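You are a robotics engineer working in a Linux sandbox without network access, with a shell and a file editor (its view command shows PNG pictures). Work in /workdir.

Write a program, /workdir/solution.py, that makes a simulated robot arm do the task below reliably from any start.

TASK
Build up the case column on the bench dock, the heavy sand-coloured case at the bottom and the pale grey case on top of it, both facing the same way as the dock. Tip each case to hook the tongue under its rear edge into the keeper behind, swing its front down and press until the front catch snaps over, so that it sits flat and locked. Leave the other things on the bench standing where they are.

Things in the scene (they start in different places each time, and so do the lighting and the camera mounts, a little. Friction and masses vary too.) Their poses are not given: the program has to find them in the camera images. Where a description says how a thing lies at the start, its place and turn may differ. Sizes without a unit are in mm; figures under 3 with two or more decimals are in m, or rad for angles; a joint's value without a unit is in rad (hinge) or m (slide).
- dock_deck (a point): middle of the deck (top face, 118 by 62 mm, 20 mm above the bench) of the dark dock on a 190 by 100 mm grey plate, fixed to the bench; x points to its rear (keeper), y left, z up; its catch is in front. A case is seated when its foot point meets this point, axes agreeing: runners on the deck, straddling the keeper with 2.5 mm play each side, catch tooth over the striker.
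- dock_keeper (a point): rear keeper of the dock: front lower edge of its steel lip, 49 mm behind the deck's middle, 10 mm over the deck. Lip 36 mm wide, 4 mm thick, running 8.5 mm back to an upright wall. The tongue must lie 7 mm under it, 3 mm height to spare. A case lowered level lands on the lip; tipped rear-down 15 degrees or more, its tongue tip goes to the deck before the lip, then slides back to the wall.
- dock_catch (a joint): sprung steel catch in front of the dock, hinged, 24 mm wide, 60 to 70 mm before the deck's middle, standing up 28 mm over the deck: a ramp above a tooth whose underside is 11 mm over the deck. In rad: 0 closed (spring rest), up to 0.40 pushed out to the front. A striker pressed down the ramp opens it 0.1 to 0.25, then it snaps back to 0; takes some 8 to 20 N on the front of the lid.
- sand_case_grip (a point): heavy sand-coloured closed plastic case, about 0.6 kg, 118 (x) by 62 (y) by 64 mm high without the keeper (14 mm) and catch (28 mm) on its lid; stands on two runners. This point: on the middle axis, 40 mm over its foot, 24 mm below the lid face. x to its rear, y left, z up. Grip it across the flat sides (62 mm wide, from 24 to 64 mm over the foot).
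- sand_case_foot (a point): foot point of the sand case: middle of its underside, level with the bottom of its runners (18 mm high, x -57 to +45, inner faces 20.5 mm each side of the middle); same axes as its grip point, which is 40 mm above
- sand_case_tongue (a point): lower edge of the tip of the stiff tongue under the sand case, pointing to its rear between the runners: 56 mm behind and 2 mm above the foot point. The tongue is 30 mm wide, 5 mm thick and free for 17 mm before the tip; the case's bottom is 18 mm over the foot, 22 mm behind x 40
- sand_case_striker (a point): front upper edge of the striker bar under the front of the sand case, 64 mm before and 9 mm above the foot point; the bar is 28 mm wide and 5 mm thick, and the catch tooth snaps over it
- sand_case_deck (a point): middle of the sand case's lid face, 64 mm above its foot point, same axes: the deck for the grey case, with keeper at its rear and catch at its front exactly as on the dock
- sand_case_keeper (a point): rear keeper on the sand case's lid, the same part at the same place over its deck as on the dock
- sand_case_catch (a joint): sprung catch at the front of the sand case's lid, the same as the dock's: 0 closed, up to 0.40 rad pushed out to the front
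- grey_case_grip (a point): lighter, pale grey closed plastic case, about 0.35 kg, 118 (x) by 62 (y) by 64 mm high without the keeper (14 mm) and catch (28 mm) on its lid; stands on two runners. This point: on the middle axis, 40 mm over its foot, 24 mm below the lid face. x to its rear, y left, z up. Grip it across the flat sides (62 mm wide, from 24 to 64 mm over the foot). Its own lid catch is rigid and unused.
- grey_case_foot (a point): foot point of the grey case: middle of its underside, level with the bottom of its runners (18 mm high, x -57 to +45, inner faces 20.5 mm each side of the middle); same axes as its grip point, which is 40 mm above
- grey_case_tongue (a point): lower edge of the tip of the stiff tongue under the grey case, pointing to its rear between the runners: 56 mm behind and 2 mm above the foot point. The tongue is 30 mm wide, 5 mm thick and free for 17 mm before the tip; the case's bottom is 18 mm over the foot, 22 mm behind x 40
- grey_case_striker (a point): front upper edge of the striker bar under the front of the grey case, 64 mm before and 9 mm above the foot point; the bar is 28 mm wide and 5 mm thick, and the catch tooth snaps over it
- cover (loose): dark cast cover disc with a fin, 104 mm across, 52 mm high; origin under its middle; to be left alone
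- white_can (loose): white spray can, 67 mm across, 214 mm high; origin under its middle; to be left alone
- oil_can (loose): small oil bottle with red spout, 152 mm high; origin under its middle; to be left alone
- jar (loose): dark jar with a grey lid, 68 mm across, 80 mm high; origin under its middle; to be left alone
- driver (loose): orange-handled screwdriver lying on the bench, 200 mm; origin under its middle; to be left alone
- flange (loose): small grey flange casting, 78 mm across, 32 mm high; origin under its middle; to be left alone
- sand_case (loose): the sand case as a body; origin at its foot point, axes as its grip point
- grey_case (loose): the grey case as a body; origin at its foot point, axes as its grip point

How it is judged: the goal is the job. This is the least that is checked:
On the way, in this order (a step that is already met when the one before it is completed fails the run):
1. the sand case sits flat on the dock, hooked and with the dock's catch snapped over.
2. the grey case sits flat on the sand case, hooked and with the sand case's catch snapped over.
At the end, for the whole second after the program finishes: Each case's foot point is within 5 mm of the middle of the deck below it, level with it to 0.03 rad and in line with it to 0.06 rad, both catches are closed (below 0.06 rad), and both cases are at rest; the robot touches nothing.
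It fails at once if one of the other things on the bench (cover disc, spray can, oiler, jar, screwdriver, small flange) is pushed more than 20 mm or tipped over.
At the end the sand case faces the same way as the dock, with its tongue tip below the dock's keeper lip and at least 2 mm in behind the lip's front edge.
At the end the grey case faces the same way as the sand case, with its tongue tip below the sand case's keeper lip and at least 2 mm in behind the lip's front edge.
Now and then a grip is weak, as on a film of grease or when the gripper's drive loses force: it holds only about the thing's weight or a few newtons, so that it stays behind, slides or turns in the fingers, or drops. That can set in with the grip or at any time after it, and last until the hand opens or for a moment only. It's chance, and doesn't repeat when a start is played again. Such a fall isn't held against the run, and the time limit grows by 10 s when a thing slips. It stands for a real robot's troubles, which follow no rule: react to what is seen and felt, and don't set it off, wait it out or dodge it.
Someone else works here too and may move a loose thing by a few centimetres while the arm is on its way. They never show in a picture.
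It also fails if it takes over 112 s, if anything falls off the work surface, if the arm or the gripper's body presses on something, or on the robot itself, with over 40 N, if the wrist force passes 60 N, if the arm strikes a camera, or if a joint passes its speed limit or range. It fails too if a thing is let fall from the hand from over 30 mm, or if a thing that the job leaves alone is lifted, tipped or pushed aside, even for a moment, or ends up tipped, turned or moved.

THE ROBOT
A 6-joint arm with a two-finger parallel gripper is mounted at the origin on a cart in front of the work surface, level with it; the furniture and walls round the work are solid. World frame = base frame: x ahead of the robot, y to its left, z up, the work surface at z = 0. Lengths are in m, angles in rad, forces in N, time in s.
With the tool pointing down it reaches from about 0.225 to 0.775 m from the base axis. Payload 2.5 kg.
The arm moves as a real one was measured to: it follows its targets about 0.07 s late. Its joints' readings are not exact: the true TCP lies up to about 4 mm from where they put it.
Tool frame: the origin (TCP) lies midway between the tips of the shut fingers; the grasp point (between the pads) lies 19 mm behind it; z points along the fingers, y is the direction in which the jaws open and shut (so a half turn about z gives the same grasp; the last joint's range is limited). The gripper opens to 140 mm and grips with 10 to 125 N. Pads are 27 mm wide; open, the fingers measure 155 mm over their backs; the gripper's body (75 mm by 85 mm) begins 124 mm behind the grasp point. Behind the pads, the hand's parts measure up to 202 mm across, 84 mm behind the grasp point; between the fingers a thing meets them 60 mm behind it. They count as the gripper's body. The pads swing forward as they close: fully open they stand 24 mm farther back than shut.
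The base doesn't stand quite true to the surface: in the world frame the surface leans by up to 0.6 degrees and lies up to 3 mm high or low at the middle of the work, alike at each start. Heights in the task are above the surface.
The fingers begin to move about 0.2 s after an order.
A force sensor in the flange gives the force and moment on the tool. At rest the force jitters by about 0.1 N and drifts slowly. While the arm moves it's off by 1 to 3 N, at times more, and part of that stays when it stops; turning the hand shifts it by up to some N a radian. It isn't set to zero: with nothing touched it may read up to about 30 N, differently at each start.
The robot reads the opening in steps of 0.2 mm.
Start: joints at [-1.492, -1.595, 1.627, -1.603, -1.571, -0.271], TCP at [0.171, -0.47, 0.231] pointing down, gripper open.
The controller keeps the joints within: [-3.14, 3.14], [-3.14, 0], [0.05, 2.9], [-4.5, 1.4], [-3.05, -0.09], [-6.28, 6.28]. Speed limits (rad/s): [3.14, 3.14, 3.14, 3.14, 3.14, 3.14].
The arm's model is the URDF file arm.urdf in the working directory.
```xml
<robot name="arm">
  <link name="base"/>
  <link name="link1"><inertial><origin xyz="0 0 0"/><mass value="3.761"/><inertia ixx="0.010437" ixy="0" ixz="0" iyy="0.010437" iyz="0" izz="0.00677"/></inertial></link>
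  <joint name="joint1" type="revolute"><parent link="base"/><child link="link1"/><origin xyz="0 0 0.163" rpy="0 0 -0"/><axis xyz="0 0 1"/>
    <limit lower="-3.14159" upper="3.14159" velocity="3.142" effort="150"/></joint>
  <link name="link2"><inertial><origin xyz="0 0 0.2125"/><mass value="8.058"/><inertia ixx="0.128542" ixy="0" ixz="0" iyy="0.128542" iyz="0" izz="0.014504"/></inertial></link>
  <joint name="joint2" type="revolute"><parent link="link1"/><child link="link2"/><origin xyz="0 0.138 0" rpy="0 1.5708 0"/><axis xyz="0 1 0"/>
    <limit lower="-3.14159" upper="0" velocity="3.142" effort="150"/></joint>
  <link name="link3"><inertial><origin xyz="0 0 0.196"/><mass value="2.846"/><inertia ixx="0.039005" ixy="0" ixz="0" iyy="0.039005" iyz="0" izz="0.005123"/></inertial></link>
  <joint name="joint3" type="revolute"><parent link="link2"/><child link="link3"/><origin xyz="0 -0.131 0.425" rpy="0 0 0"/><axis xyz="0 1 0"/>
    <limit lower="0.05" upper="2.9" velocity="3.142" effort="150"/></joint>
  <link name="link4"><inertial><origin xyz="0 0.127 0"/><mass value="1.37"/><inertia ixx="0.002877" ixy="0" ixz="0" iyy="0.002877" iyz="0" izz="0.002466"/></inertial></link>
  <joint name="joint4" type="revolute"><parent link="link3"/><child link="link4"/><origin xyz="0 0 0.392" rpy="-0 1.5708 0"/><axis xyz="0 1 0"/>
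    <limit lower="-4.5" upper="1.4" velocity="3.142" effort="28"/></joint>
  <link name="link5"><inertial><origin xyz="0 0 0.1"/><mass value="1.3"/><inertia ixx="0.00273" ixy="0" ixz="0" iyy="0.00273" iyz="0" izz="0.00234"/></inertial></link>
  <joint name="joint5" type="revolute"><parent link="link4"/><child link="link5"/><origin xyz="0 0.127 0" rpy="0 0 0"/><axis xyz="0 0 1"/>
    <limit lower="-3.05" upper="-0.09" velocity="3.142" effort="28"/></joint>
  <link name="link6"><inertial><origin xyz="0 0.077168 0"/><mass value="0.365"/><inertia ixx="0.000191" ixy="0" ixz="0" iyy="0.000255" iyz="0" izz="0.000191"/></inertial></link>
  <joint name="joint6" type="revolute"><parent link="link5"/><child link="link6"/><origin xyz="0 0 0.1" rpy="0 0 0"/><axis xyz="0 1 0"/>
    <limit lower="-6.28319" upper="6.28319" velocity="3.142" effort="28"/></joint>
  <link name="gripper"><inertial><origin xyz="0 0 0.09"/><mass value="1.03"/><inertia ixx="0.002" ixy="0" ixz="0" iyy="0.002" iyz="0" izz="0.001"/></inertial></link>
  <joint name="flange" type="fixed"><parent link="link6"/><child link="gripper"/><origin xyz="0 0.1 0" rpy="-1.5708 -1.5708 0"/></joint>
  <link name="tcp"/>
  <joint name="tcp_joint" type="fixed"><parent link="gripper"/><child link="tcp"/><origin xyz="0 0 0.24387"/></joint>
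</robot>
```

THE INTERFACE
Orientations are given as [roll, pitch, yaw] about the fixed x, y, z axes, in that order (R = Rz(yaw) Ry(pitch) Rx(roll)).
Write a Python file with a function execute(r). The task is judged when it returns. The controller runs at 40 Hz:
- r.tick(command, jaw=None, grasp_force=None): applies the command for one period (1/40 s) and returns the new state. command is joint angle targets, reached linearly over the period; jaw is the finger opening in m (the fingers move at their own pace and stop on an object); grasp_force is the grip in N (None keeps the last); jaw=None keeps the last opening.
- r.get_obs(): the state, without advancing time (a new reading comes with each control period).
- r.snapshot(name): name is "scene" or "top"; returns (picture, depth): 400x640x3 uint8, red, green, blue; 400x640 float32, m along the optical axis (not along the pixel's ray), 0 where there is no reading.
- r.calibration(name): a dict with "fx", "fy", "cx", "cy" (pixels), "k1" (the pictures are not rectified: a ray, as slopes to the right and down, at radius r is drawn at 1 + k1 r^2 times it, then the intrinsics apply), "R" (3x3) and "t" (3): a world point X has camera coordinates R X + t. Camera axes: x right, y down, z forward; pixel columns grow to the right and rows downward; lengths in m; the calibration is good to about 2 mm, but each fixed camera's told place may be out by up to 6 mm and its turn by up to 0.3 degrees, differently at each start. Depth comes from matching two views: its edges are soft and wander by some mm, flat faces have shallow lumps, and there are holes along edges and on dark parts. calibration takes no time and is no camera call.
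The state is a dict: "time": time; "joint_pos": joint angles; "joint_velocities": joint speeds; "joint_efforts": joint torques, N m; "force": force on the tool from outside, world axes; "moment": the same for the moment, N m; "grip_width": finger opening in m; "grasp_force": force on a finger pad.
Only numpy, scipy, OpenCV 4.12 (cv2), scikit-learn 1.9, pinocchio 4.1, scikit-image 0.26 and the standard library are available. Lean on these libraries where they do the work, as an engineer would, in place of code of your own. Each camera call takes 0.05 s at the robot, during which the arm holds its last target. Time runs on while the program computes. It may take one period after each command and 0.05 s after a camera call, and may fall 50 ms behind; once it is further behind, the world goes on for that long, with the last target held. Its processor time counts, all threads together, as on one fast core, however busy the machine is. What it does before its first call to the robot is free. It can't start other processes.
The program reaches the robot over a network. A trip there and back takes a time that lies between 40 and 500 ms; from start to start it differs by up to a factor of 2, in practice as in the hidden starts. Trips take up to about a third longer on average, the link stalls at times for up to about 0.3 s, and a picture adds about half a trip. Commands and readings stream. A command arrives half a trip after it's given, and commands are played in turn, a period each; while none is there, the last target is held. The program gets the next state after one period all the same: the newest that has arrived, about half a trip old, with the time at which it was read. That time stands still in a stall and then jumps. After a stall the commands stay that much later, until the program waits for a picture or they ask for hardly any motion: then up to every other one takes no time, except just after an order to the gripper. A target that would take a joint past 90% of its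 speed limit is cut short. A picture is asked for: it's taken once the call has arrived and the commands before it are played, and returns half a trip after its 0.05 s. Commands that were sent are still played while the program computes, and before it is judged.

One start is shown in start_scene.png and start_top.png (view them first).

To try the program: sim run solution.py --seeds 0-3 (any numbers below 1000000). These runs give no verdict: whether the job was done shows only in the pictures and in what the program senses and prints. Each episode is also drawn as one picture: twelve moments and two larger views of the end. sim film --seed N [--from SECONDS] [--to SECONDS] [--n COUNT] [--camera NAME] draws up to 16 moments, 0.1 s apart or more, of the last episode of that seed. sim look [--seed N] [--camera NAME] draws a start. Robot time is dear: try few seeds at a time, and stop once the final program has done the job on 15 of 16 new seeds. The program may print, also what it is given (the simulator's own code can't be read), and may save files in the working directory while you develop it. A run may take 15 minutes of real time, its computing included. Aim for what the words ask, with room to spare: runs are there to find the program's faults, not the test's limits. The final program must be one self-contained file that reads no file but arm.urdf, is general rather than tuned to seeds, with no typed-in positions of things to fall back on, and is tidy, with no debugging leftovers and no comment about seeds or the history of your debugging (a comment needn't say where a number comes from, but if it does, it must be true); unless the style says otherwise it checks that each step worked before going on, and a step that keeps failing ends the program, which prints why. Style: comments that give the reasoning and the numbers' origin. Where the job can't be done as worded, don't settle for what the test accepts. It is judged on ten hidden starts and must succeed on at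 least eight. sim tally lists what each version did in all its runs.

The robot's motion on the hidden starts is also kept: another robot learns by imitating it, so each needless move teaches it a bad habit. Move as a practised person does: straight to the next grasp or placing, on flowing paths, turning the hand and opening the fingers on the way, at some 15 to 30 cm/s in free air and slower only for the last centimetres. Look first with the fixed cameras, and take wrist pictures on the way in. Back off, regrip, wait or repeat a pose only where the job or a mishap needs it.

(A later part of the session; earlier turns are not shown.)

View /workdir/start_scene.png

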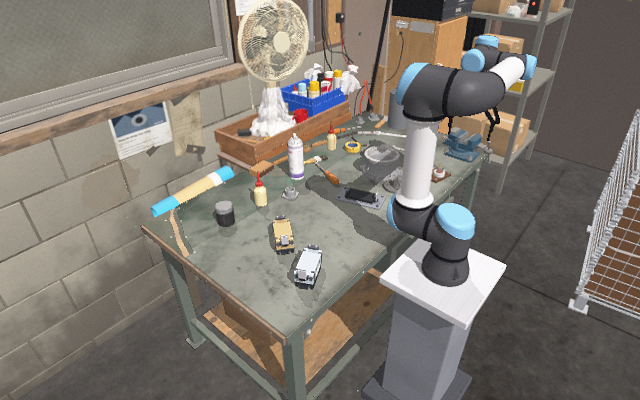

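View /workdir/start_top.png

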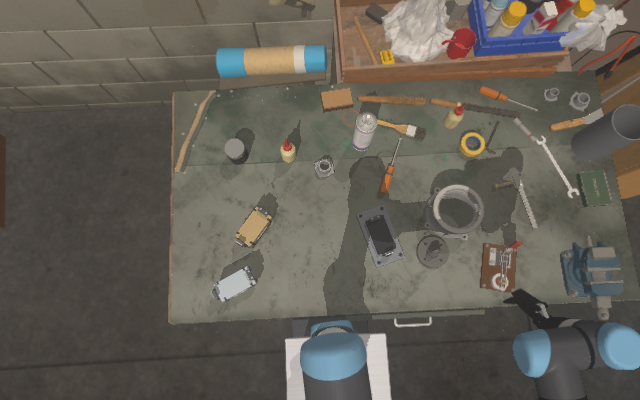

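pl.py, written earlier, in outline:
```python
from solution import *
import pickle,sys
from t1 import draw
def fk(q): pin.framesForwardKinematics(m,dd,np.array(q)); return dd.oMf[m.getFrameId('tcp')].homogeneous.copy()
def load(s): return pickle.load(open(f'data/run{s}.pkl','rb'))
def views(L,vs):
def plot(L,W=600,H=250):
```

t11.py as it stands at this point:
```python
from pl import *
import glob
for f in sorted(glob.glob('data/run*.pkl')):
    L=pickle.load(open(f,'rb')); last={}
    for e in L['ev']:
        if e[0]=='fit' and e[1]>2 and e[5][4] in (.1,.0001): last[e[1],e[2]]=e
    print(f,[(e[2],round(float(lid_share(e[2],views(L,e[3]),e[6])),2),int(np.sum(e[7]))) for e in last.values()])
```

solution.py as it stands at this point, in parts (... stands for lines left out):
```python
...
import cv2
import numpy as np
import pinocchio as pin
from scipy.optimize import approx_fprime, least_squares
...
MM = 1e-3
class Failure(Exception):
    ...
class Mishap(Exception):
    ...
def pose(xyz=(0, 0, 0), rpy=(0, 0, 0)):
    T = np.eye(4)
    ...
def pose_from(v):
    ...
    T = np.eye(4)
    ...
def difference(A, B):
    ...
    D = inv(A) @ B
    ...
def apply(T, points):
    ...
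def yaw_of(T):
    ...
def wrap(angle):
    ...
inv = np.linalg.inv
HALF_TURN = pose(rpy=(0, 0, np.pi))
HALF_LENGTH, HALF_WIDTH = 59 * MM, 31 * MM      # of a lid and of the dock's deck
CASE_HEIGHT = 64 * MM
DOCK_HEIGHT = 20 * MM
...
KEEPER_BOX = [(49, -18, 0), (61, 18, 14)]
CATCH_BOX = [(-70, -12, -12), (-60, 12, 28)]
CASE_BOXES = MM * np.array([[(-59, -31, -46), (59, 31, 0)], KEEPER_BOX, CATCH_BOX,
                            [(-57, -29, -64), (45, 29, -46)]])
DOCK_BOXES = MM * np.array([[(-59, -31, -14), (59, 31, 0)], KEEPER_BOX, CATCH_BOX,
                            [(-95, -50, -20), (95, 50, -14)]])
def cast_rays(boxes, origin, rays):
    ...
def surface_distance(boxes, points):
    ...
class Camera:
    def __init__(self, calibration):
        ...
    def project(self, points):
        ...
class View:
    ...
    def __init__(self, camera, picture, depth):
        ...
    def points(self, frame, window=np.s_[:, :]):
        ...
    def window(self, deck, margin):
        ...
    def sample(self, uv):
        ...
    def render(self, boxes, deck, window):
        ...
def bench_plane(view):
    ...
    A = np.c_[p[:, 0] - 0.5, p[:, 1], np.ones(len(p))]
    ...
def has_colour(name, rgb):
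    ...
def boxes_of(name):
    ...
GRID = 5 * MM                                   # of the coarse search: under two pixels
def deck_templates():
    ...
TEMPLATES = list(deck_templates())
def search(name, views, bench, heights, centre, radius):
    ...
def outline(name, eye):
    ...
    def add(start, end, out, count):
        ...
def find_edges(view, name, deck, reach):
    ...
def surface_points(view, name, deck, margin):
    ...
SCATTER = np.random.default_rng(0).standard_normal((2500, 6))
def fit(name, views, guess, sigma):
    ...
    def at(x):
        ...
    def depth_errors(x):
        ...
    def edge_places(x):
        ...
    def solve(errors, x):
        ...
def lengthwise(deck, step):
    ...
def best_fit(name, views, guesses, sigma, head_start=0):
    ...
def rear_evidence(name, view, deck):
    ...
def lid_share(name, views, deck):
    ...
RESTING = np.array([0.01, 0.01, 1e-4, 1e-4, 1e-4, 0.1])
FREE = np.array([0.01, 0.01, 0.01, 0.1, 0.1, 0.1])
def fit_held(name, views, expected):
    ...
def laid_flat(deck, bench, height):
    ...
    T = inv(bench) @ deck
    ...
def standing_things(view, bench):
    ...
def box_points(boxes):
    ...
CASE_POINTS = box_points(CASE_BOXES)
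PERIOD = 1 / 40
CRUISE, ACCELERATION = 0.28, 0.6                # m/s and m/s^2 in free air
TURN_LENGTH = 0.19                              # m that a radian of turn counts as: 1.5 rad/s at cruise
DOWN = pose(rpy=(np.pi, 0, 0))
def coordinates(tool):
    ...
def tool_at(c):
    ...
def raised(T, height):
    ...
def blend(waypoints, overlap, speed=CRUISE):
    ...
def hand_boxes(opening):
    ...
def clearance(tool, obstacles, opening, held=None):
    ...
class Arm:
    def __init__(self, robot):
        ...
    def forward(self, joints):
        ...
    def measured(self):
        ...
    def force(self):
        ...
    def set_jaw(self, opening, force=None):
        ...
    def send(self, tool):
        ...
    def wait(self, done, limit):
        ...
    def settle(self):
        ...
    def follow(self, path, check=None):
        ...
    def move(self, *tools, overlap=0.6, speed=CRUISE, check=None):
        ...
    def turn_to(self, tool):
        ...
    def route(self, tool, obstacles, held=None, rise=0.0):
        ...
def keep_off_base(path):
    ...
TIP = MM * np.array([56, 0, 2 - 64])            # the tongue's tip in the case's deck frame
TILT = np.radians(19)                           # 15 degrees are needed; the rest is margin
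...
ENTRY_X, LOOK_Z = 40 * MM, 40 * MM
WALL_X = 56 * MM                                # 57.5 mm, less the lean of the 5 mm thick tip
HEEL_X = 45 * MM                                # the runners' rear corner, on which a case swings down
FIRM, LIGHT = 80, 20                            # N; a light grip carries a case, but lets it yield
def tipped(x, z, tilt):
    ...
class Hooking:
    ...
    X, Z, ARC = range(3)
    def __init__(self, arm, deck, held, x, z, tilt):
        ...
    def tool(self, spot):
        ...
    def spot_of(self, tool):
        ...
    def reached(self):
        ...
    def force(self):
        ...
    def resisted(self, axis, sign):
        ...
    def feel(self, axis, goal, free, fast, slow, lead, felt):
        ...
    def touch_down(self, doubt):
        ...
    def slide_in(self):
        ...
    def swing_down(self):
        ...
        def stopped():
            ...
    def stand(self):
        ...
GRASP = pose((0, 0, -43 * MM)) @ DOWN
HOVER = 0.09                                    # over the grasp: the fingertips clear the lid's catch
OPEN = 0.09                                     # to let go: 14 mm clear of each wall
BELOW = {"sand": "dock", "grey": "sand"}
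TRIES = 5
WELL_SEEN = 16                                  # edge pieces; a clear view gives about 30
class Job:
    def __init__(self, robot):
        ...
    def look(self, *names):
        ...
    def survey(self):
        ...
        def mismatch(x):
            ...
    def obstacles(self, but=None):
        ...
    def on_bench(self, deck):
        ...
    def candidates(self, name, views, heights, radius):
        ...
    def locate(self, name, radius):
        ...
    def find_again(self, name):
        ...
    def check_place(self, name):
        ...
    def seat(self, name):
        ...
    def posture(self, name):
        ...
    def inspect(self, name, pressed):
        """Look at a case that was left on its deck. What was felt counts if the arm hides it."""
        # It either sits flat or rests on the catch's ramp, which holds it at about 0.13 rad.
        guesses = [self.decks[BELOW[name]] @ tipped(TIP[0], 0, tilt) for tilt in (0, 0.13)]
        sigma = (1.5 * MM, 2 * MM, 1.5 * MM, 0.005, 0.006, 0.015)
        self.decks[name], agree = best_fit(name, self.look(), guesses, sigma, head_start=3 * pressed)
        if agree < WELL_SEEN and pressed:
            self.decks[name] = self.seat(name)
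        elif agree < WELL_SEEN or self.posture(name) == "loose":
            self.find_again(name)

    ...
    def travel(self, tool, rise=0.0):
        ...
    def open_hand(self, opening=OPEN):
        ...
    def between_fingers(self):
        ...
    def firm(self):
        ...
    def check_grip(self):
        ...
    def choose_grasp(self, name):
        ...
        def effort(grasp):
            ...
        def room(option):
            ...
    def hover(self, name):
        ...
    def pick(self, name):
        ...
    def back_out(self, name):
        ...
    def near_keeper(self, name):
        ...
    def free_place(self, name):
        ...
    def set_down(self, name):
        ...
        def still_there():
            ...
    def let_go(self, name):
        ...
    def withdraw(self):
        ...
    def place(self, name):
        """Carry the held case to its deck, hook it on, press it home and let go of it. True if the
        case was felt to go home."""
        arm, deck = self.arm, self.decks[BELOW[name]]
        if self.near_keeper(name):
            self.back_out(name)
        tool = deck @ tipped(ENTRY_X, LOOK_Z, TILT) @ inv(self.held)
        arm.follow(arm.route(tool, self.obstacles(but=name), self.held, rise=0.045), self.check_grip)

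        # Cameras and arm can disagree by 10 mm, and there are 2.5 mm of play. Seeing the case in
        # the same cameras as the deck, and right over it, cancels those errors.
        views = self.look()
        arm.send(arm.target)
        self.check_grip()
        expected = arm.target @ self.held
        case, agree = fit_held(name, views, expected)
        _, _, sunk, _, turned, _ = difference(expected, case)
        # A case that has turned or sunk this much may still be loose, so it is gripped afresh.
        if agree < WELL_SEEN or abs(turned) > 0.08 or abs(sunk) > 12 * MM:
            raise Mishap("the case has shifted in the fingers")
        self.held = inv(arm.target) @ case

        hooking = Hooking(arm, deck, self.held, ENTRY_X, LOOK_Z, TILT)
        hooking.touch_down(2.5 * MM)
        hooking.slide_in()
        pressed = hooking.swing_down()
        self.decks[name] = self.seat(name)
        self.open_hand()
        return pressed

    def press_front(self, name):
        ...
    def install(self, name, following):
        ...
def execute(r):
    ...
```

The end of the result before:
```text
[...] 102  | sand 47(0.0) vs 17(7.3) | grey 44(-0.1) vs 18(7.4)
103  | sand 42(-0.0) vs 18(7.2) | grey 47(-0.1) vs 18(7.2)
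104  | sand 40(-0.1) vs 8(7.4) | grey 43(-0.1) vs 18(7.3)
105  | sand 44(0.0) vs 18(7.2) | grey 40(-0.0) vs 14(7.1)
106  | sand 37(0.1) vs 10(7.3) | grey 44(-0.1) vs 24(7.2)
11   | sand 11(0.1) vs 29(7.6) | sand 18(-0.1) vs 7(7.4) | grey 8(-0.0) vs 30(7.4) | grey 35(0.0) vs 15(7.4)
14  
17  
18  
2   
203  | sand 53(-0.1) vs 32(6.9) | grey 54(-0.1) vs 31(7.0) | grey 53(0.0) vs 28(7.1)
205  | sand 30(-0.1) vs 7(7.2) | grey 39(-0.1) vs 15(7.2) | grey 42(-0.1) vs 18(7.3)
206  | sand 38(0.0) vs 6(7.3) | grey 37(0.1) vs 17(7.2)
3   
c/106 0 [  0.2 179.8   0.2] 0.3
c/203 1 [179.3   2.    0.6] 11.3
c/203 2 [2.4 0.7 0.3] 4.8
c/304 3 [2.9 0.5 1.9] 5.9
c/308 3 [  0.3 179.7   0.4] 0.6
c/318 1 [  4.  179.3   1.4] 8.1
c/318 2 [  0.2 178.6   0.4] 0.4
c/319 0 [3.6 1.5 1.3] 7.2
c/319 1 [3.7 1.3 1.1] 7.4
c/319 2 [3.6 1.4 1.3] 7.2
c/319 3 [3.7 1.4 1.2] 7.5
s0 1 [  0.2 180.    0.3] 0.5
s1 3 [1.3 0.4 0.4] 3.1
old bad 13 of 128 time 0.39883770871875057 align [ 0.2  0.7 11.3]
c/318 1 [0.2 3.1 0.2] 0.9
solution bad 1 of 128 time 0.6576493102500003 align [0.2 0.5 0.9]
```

```bash
cd /workdir; python - <<'E'
s=open('solution.py').read()
def sub(a,b):
    global s
    assert s.count(a)==1,a
    s=s.replace(a,b)
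sub('''        # It either sits flat or rests on the catch's ramp, which holds it at about 0.13 rad.
        guesses = [self.decks[BELOW[name]] @ tipped(TIP[0], 0, tilt) for tilt in (0, 0.13)]
''','''        # It sits flat, or the catch's ramp holds it at about 0.13 rad, or its tongue is on the lip.
        postures = ((0, 0), (0, 0.13), (12 * MM, 0.02))
        guesses = [self.decks[BELOW[name]] @ tipped(TIP[0], z, tilt) for z, tilt in postures]
''')
sub('''        self.held = inv(arm.target) @ case

''','''        if sum(rear_evidence(name, view, case) for view in views) < -15:
            raise Mishap("the case is held back to front")
        self.held = inv(arm.target) @ case

''')
open('solution.py','w').write(s)
E
cat > t16.py <<'E'
from pl import *
import glob
ev=[];m=[]
for f in sorted(glob.glob('data/run*.pkl')):
    L=pickle.load(open(f,'rb')); seen=set()
    for e in L['ev']:
        if e[0]=='fit' and e[5][4]==.005: ev.append(round(sum(rear_evidence(e[2],v,e[6]) for v in views(L,e[3]))))
        if e[0]=='fit' and e[5][4]==.025 and (e[1],e[2]) not in seen:
            seen.add((e[1],e[2])); V=views(L,e[3]); D=e[4]@pose((0,0,-.064))
            a,n=best_fit(e[2],V,[D@tipped(TIP[0],z,t) for z,t in ((0,0),(0,.13),(.012,.02))],(.0015,.002,.0015,.005,.006,.015))
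            d=difference(e[4],a); m.append((f[8:-4],round(d[2]*1e3),round(d[4]*57.3)))
print(sorted(ev)); print(m)
E
OMP_NUM_THREADS=1 python t16.py; awk 'length>120' solution.py; sim run solution.py --seeds 400-407 | grep -v "printed:"
```

```text
[21, 21, 24, 41, 41, 42, 42, 42, 43, 43, 45, 45, 45, 47, 48, 48, 49, 50, 50, 50, 50, 50, 51, 52, 54, 54, 54, 54, 56, 56, 57, 58, 60, 67, 68, 68]
[('100', -2, 0), ('100', -2, 0), ('101', -2, 0), ('101', -2, 0), ('102', -2, 0), ('102', -2, 0), ('103', -1, 0), ('103', -2, 0), ('104', -1, 0), ('104', -1, 0), ('105', -1, 0), ('105', -1, 0), ('106', -1, 0), ('106', 0, 0), ('11', 4, 8), ('11', -1, 0), ('11', 4, 7), ('11', -1, 0), ('203', -1, 0), ('203', -1, 0), ('203', -1, 0), ('205', 0, 0), ('205', -1, 0), ('205', -1, 0), ('206', 0, 0), ('206', 0, 0)]
seed 400: ran (36.57 s, 1.38 s of it while the program computed)
  peaks (forces smoothed over 0.04 s; joint_speed as a share of its limit): {'wrist_N': 26.19, 'joint_speed': 0.34}
    the sand case is locked, seen +0.2 mm to the rear, -1.8 mm to the left and turned -0.005 rad
    the grey case is locked, seen +0.6 mm to the rear, -1.0 mm to the left and turned -0.001 rad
seed 401: ran (35.84 s, 1.29 s of it while the program computed)
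  peaks (forces smoothed over 0.04 s; joint_speed as a share of its limit): {'wrist_N': 27.66, 'joint_speed': 0.41}; upsets: ['sand_case was moved 19 mm at 4.6 s']
    the sand case has been moved
    the sand case is locked, seen -0.5 mm to the rear, -0.4 mm to the left and turned -0.002 rad
    the grey case is locked, seen +0.9 mm to the rear, -0.3 mm to the left and turned -0.003 rad
seed 402: ran (30.85 s, 1.31 s of it while the program computed)
  peaks (forces smoothed over 0.04 s; joint_speed as a share of its limit): {'wrist_N': 24.5, 'joint_speed': 0.41}; upsets: ['sand_case was moved 20 mm at 3.5 s']
    the sand case has been moved
    the sand case is locked, seen -0.1 mm to the rear, -1.3 mm to the left and turned -0.006 rad
    the grey case is locked, seen +0.4 mm to the rear, -0.3 mm to the left and turned -0.009 rad
seed 403: ran (34.42 s, 1.32 s of it while the program computed)
  peaks (forces smoothed over 0.04 s; joint_speed as a share of its limit): {'wrist_N': 23.28, 'joint_speed': 0.28}; upsets: ['sand_case was moved 28 mm at 4.2 s']
    the sand case has been moved
    the sand case is locked, seen +0.1 mm to the rear, -0.3 mm to the left and turned -0.005 rad
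    the grey case is locked, seen +1.1 mm to the rear, -0.8 mm to the left and turned -0.010 rad
seed 404: ran (34.42 s, 1.43 s of it while the program computed)
  peaks (forces smoothed over 0.04 s; joint_speed as a share of its limit): {'wrist_N': 23.62, 'joint_speed': 0.63}; upsets: ['sand_case was moved 27 mm at 4.2 s']
    the sand case has been moved
    the sand case is locked, seen -0.6 mm to the rear, -0.8 mm to the left and turned +0.001 rad
    the grey case is locked, seen +1.2 mm to the rear, -1.3 mm to the left and turned -0.007 rad
seed 405: ran (57.16 s, 2.01 s of it while the program computed)
  peaks (forces smoothed over 0.04 s; joint_speed as a share of its limit): {'wrist_N': 25.52, 'joint_speed': 0.38}
    the sand case is locked, seen +0.2 mm to the rear, -1.6 mm to the left and turned -0.001 rad
    grey case: the grip has gone weak
    grey case: the grip has gone weak
    the grey case is locked, seen +0.2 mm to the rear, -0.5 mm to the left and turned -0.012 rad
seed 406: ran (32.27 s, 1.41 s of it while the program computed)
  peaks (forces smoothed over 0.04 s; joint_speed as a share of its limit): {'wrist_N': 25.94, 'joint_speed': 0.27}
    the sand case is locked, seen -1.1 mm to the rear, -0.5 mm to the left and turned -0.004 rad
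    the grey case is locked, seen +1.3 mm to the rear, -0.7 mm to the left and turned -0.003 rad
seed 407: ran (44.88 s, 1.74 s of it while the program computed)
  peaks (forces smoothed over 0.04 s; joint_speed as a share of its limit): {'wrist_N': 20.91, 'joint_speed': 0.4}
    sand case: the grip has gone weak
    the sand case is locked, seen +0.3 mm to the rear, -0.4 mm to the left and turned -0.009 rad
    the grey case is locked, seen +1.4 mm to the rear, -0.5 mm to the left and turned -0.001 rad
seed 400 drawn, picture: /workdir/pics/film_70_400.png
seed 401 drawn, picture: /workdir/pics/film_70_401.png
seed 402 drawn, picture: /workdir/pics/film_70_402.png
seed 403 drawn, picture: /workdir/pics/film_70_403.png
seed 404 drawn, picture: /workdir/pics/film_70_404.png
seed 405 drawn, picture: /workdir/pics/film_70_405.png
seed 406 drawn, picture: /workdir/pics/film_70_406.png
seed 407 drawn, picture: /workdir/pics/film_70_407.png
8 run
```

```bash
cd /workdir; cat > t17.py <<'E'
from pl import *
import glob
for f in sorted(glob.glob('data/run*.pkl')):
    L=pickle.load(open(f,'rb')); g=np.array([t[2]['grasp_force'] for t in L['ticks']]); w=np.array([t[2]['grip_width'] for t in L['ticks']])
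    on=np.flatnonzero((g[1:]>60)&(g[:-1]<=60))+1
    print(f[8:-4],[(int(g[i+2:i+110].min()),int(g[i:i+110].max())) for i in on])
E
python t17.py; sim film --seed 405 --from 19 --to 44 --n 16 --camera scene
```

View /workdir/pics/film_70_405.png

```text
0 [(81, 82), (81, 82)]
100 [(81, 82), (81, 82)]
101 [(81, 82), (81, 82)]
102 [(81, 82), (80, 81)]
103 [(81, 83), (81, 82)]
104 [(80, 82), (82, 83)]
105 [(82, 84), (81, 82), (81, 82)]
106 [(0, 83), (79, 81), (0, 83), (79, 80)]
11 [(81, 82), (82, 83)]
14 [(81, 82), (81, 82)]
17 [(80, 81), (82, 83)]
18 [(81, 82), (80, 81), (80, 81), (80, 81)]
2 [(81, 81), (81, 82)]
203 [(80, 81), (80, 81)]
205 [(81, 82), (80, 81)]
206 [(81, 83), (81, 82)]
3 [(81, 83), (82, 83)]
picture: /workdir/pics/part_2_405.png
```

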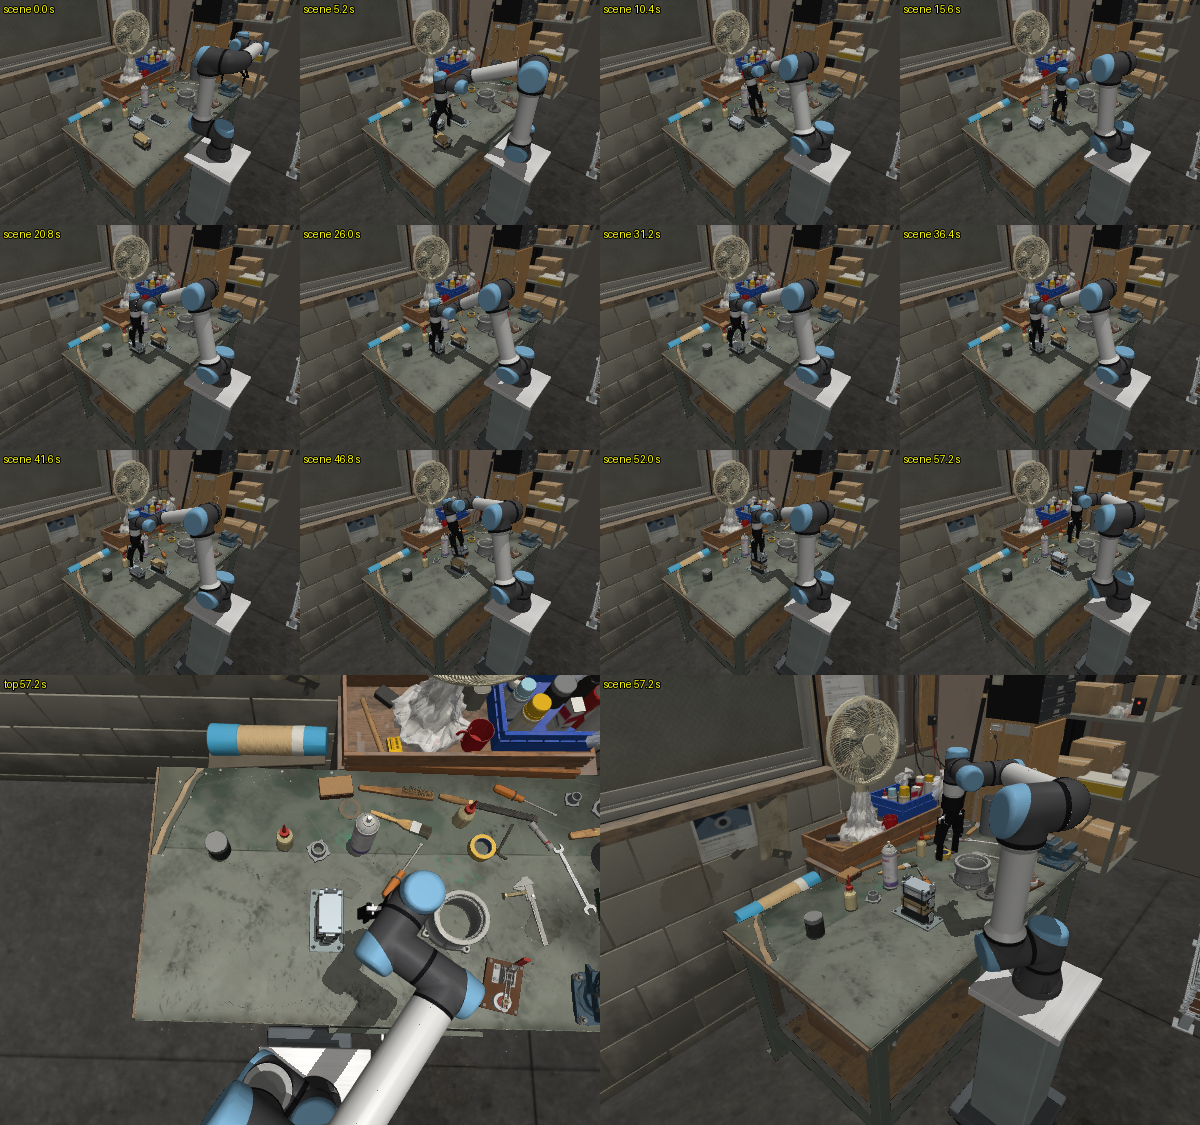

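```bash
cd /workdir; sim run solution.py --seeds 408-415 | grep -v "printed:"; python - <<'E'
import cv2,glob,numpy as np
ims=[]
for s in range(400,416):
    f=sorted(glob.glob(f'pics/film_*_{s}.png'))[-1]; im=cv2.imread(f); ims.append(cv2.resize(im[815:955,830:980],None,fx=2.9,fy=2.9,interpolation=cv2.INTER_CUBIC))
cv2.imwrite('pics/m.png',np.vstack([np.hstack(ims[i:i+4]) for i in range(0,16,4)]))
E
```

View /workdir/pics/m.png

```text
seed 408: ran (44.92 s, 1.72 s of it while the program computed)
  peaks (forces smoothed over 0.04 s; joint_speed as a share of its limit): {'wrist_N': 28.69, 'joint_speed': 0.56}; upsets: ['sand_case was moved 26 mm at 3.9 s']
    the sand case has been moved
    the sand case is locked, seen -0.1 mm to the rear, -0.4 mm to the left and turned -0.010 rad
    grey case: the grip has gone weak
    the grey case is locked, seen +0.3 mm to the rear, -0.4 mm to the left and turned -0.007 rad
seed 409: ran (36.0 s, 1.43 s of it while the program computed)
  peaks (forces smoothed over 0.04 s; joint_speed as a share of its limit): {'wrist_N': 26.9, 'joint_speed': 0.26}
    the sand case is locked, seen -0.1 mm to the rear, -1.4 mm to the left and turned -0.006 rad
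    the grey case is locked, seen +0.1 mm to the rear, -1.0 mm to the left and turned -0.005 rad
seed 410: ran (40.0 s, 1.77 s of it while the program computed)
  peaks (forces smoothed over 0.04 s; joint_speed as a share of its limit): {'wrist_N': 28.78, 'joint_speed': 0.3}
    the sand case is locked, seen +0.0 mm to the rear, -0.6 mm to the left and turned -0.015 rad
    grey case: the grip has gone weak
    the grey case is locked, seen +0.9 mm to the rear, -0.5 mm to the left and turned -0.006 rad
seed 411: ran (46.05 s, 1.71 s of it while the program computed)
  peaks (forces smoothed over 0.04 s; joint_speed as a share of its limit): {'wrist_N': 28.16, 'joint_speed': 0.62}; upsets: ['sand_case was moved 29 mm at 4.1 s']
    the sand case has been moved
    the sand case is locked, seen +2.1 mm to the rear, -0.1 mm to the left and turned -0.002 rad
    grey case: the grip has gone weak
    the grey case is locked, seen -3.8 mm to the rear, -0.1 mm to the left and turned +0.002 rad
seed 412: ran (39.86 s, 1.68 s of it while the program computed)
  peaks (forces smoothed over 0.04 s; joint_speed as a share of its limit): {'wrist_N': 28.77, 'joint_speed': 0.42}
    sand case: the grip has gone weak
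    the sand case is locked, seen -0.3 mm to the rear, -0.0 mm to the left and turned -0.001 rad
    the grey case is locked, seen +0.5 mm to the rear, -0.3 mm to the left and turned -0.003 rad
seed 413: ran (34.12 s, 1.43 s of it while the program computed)
  peaks (forces smoothed over 0.04 s; joint_speed as a share of its limit): {'wrist_N': 29.87, 'joint_speed': 0.22}; upsets: ['sand_case was moved 29 mm at 4.2 s']
    the sand case has been moved
    the sand case is locked, seen +1.8 mm to the rear, -0.9 mm to the left and turned -0.005 rad
    the grey case is locked, seen +1.0 mm to the rear, +0.3 mm to the left and turned +0.010 rad
seed 414: ran (35.33 s, 1.38 s of it while the program computed)
  peaks (forces smoothed over 0.04 s; joint_speed as a share of its limit): {'wrist_N': 31.04, 'joint_speed': 0.39}
    the sand case is locked, seen +0.4 mm to the rear, -0.6 mm to the left and turned -0.007 rad
    the grey case is locked, seen +1.5 mm to the rear, -0.6 mm to the left and turned -0.012 rad
seed 415: ran (34.38 s, 1.36 s of it while the program computed)
  peaks (forces smoothed over 0.04 s; joint_speed as a share of its limit): {'wrist_N': 25.48, 'joint_speed': 0.35}
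    the sand case is locked, seen +2.9 mm to the rear, -1.5 mm to the left and turned -0.011 rad
    the grey case is locked, seen -0.3 mm to the rear, -0.8 mm to the left and turned -0.012 rad
seed 408 drawn, picture: /workdir/pics/film_78_408.png
seed 409 drawn, picture: /workdir/pics/film_78_409.png
seed 410 drawn, picture: /workdir/pics/film_78_410.png
seed 411 drawn, picture: /workdir/pics/film_78_411.png
seed 412 drawn, picture: /workdir/pics/film_78_412.png
seed 413 drawn, picture: /workdir/pics/film_78_413.png
seed 414 drawn, picture: /workdir/pics/film_78_414.png
seed 415 drawn, picture: /workdir/pics/film_78_415.png
8 run
```

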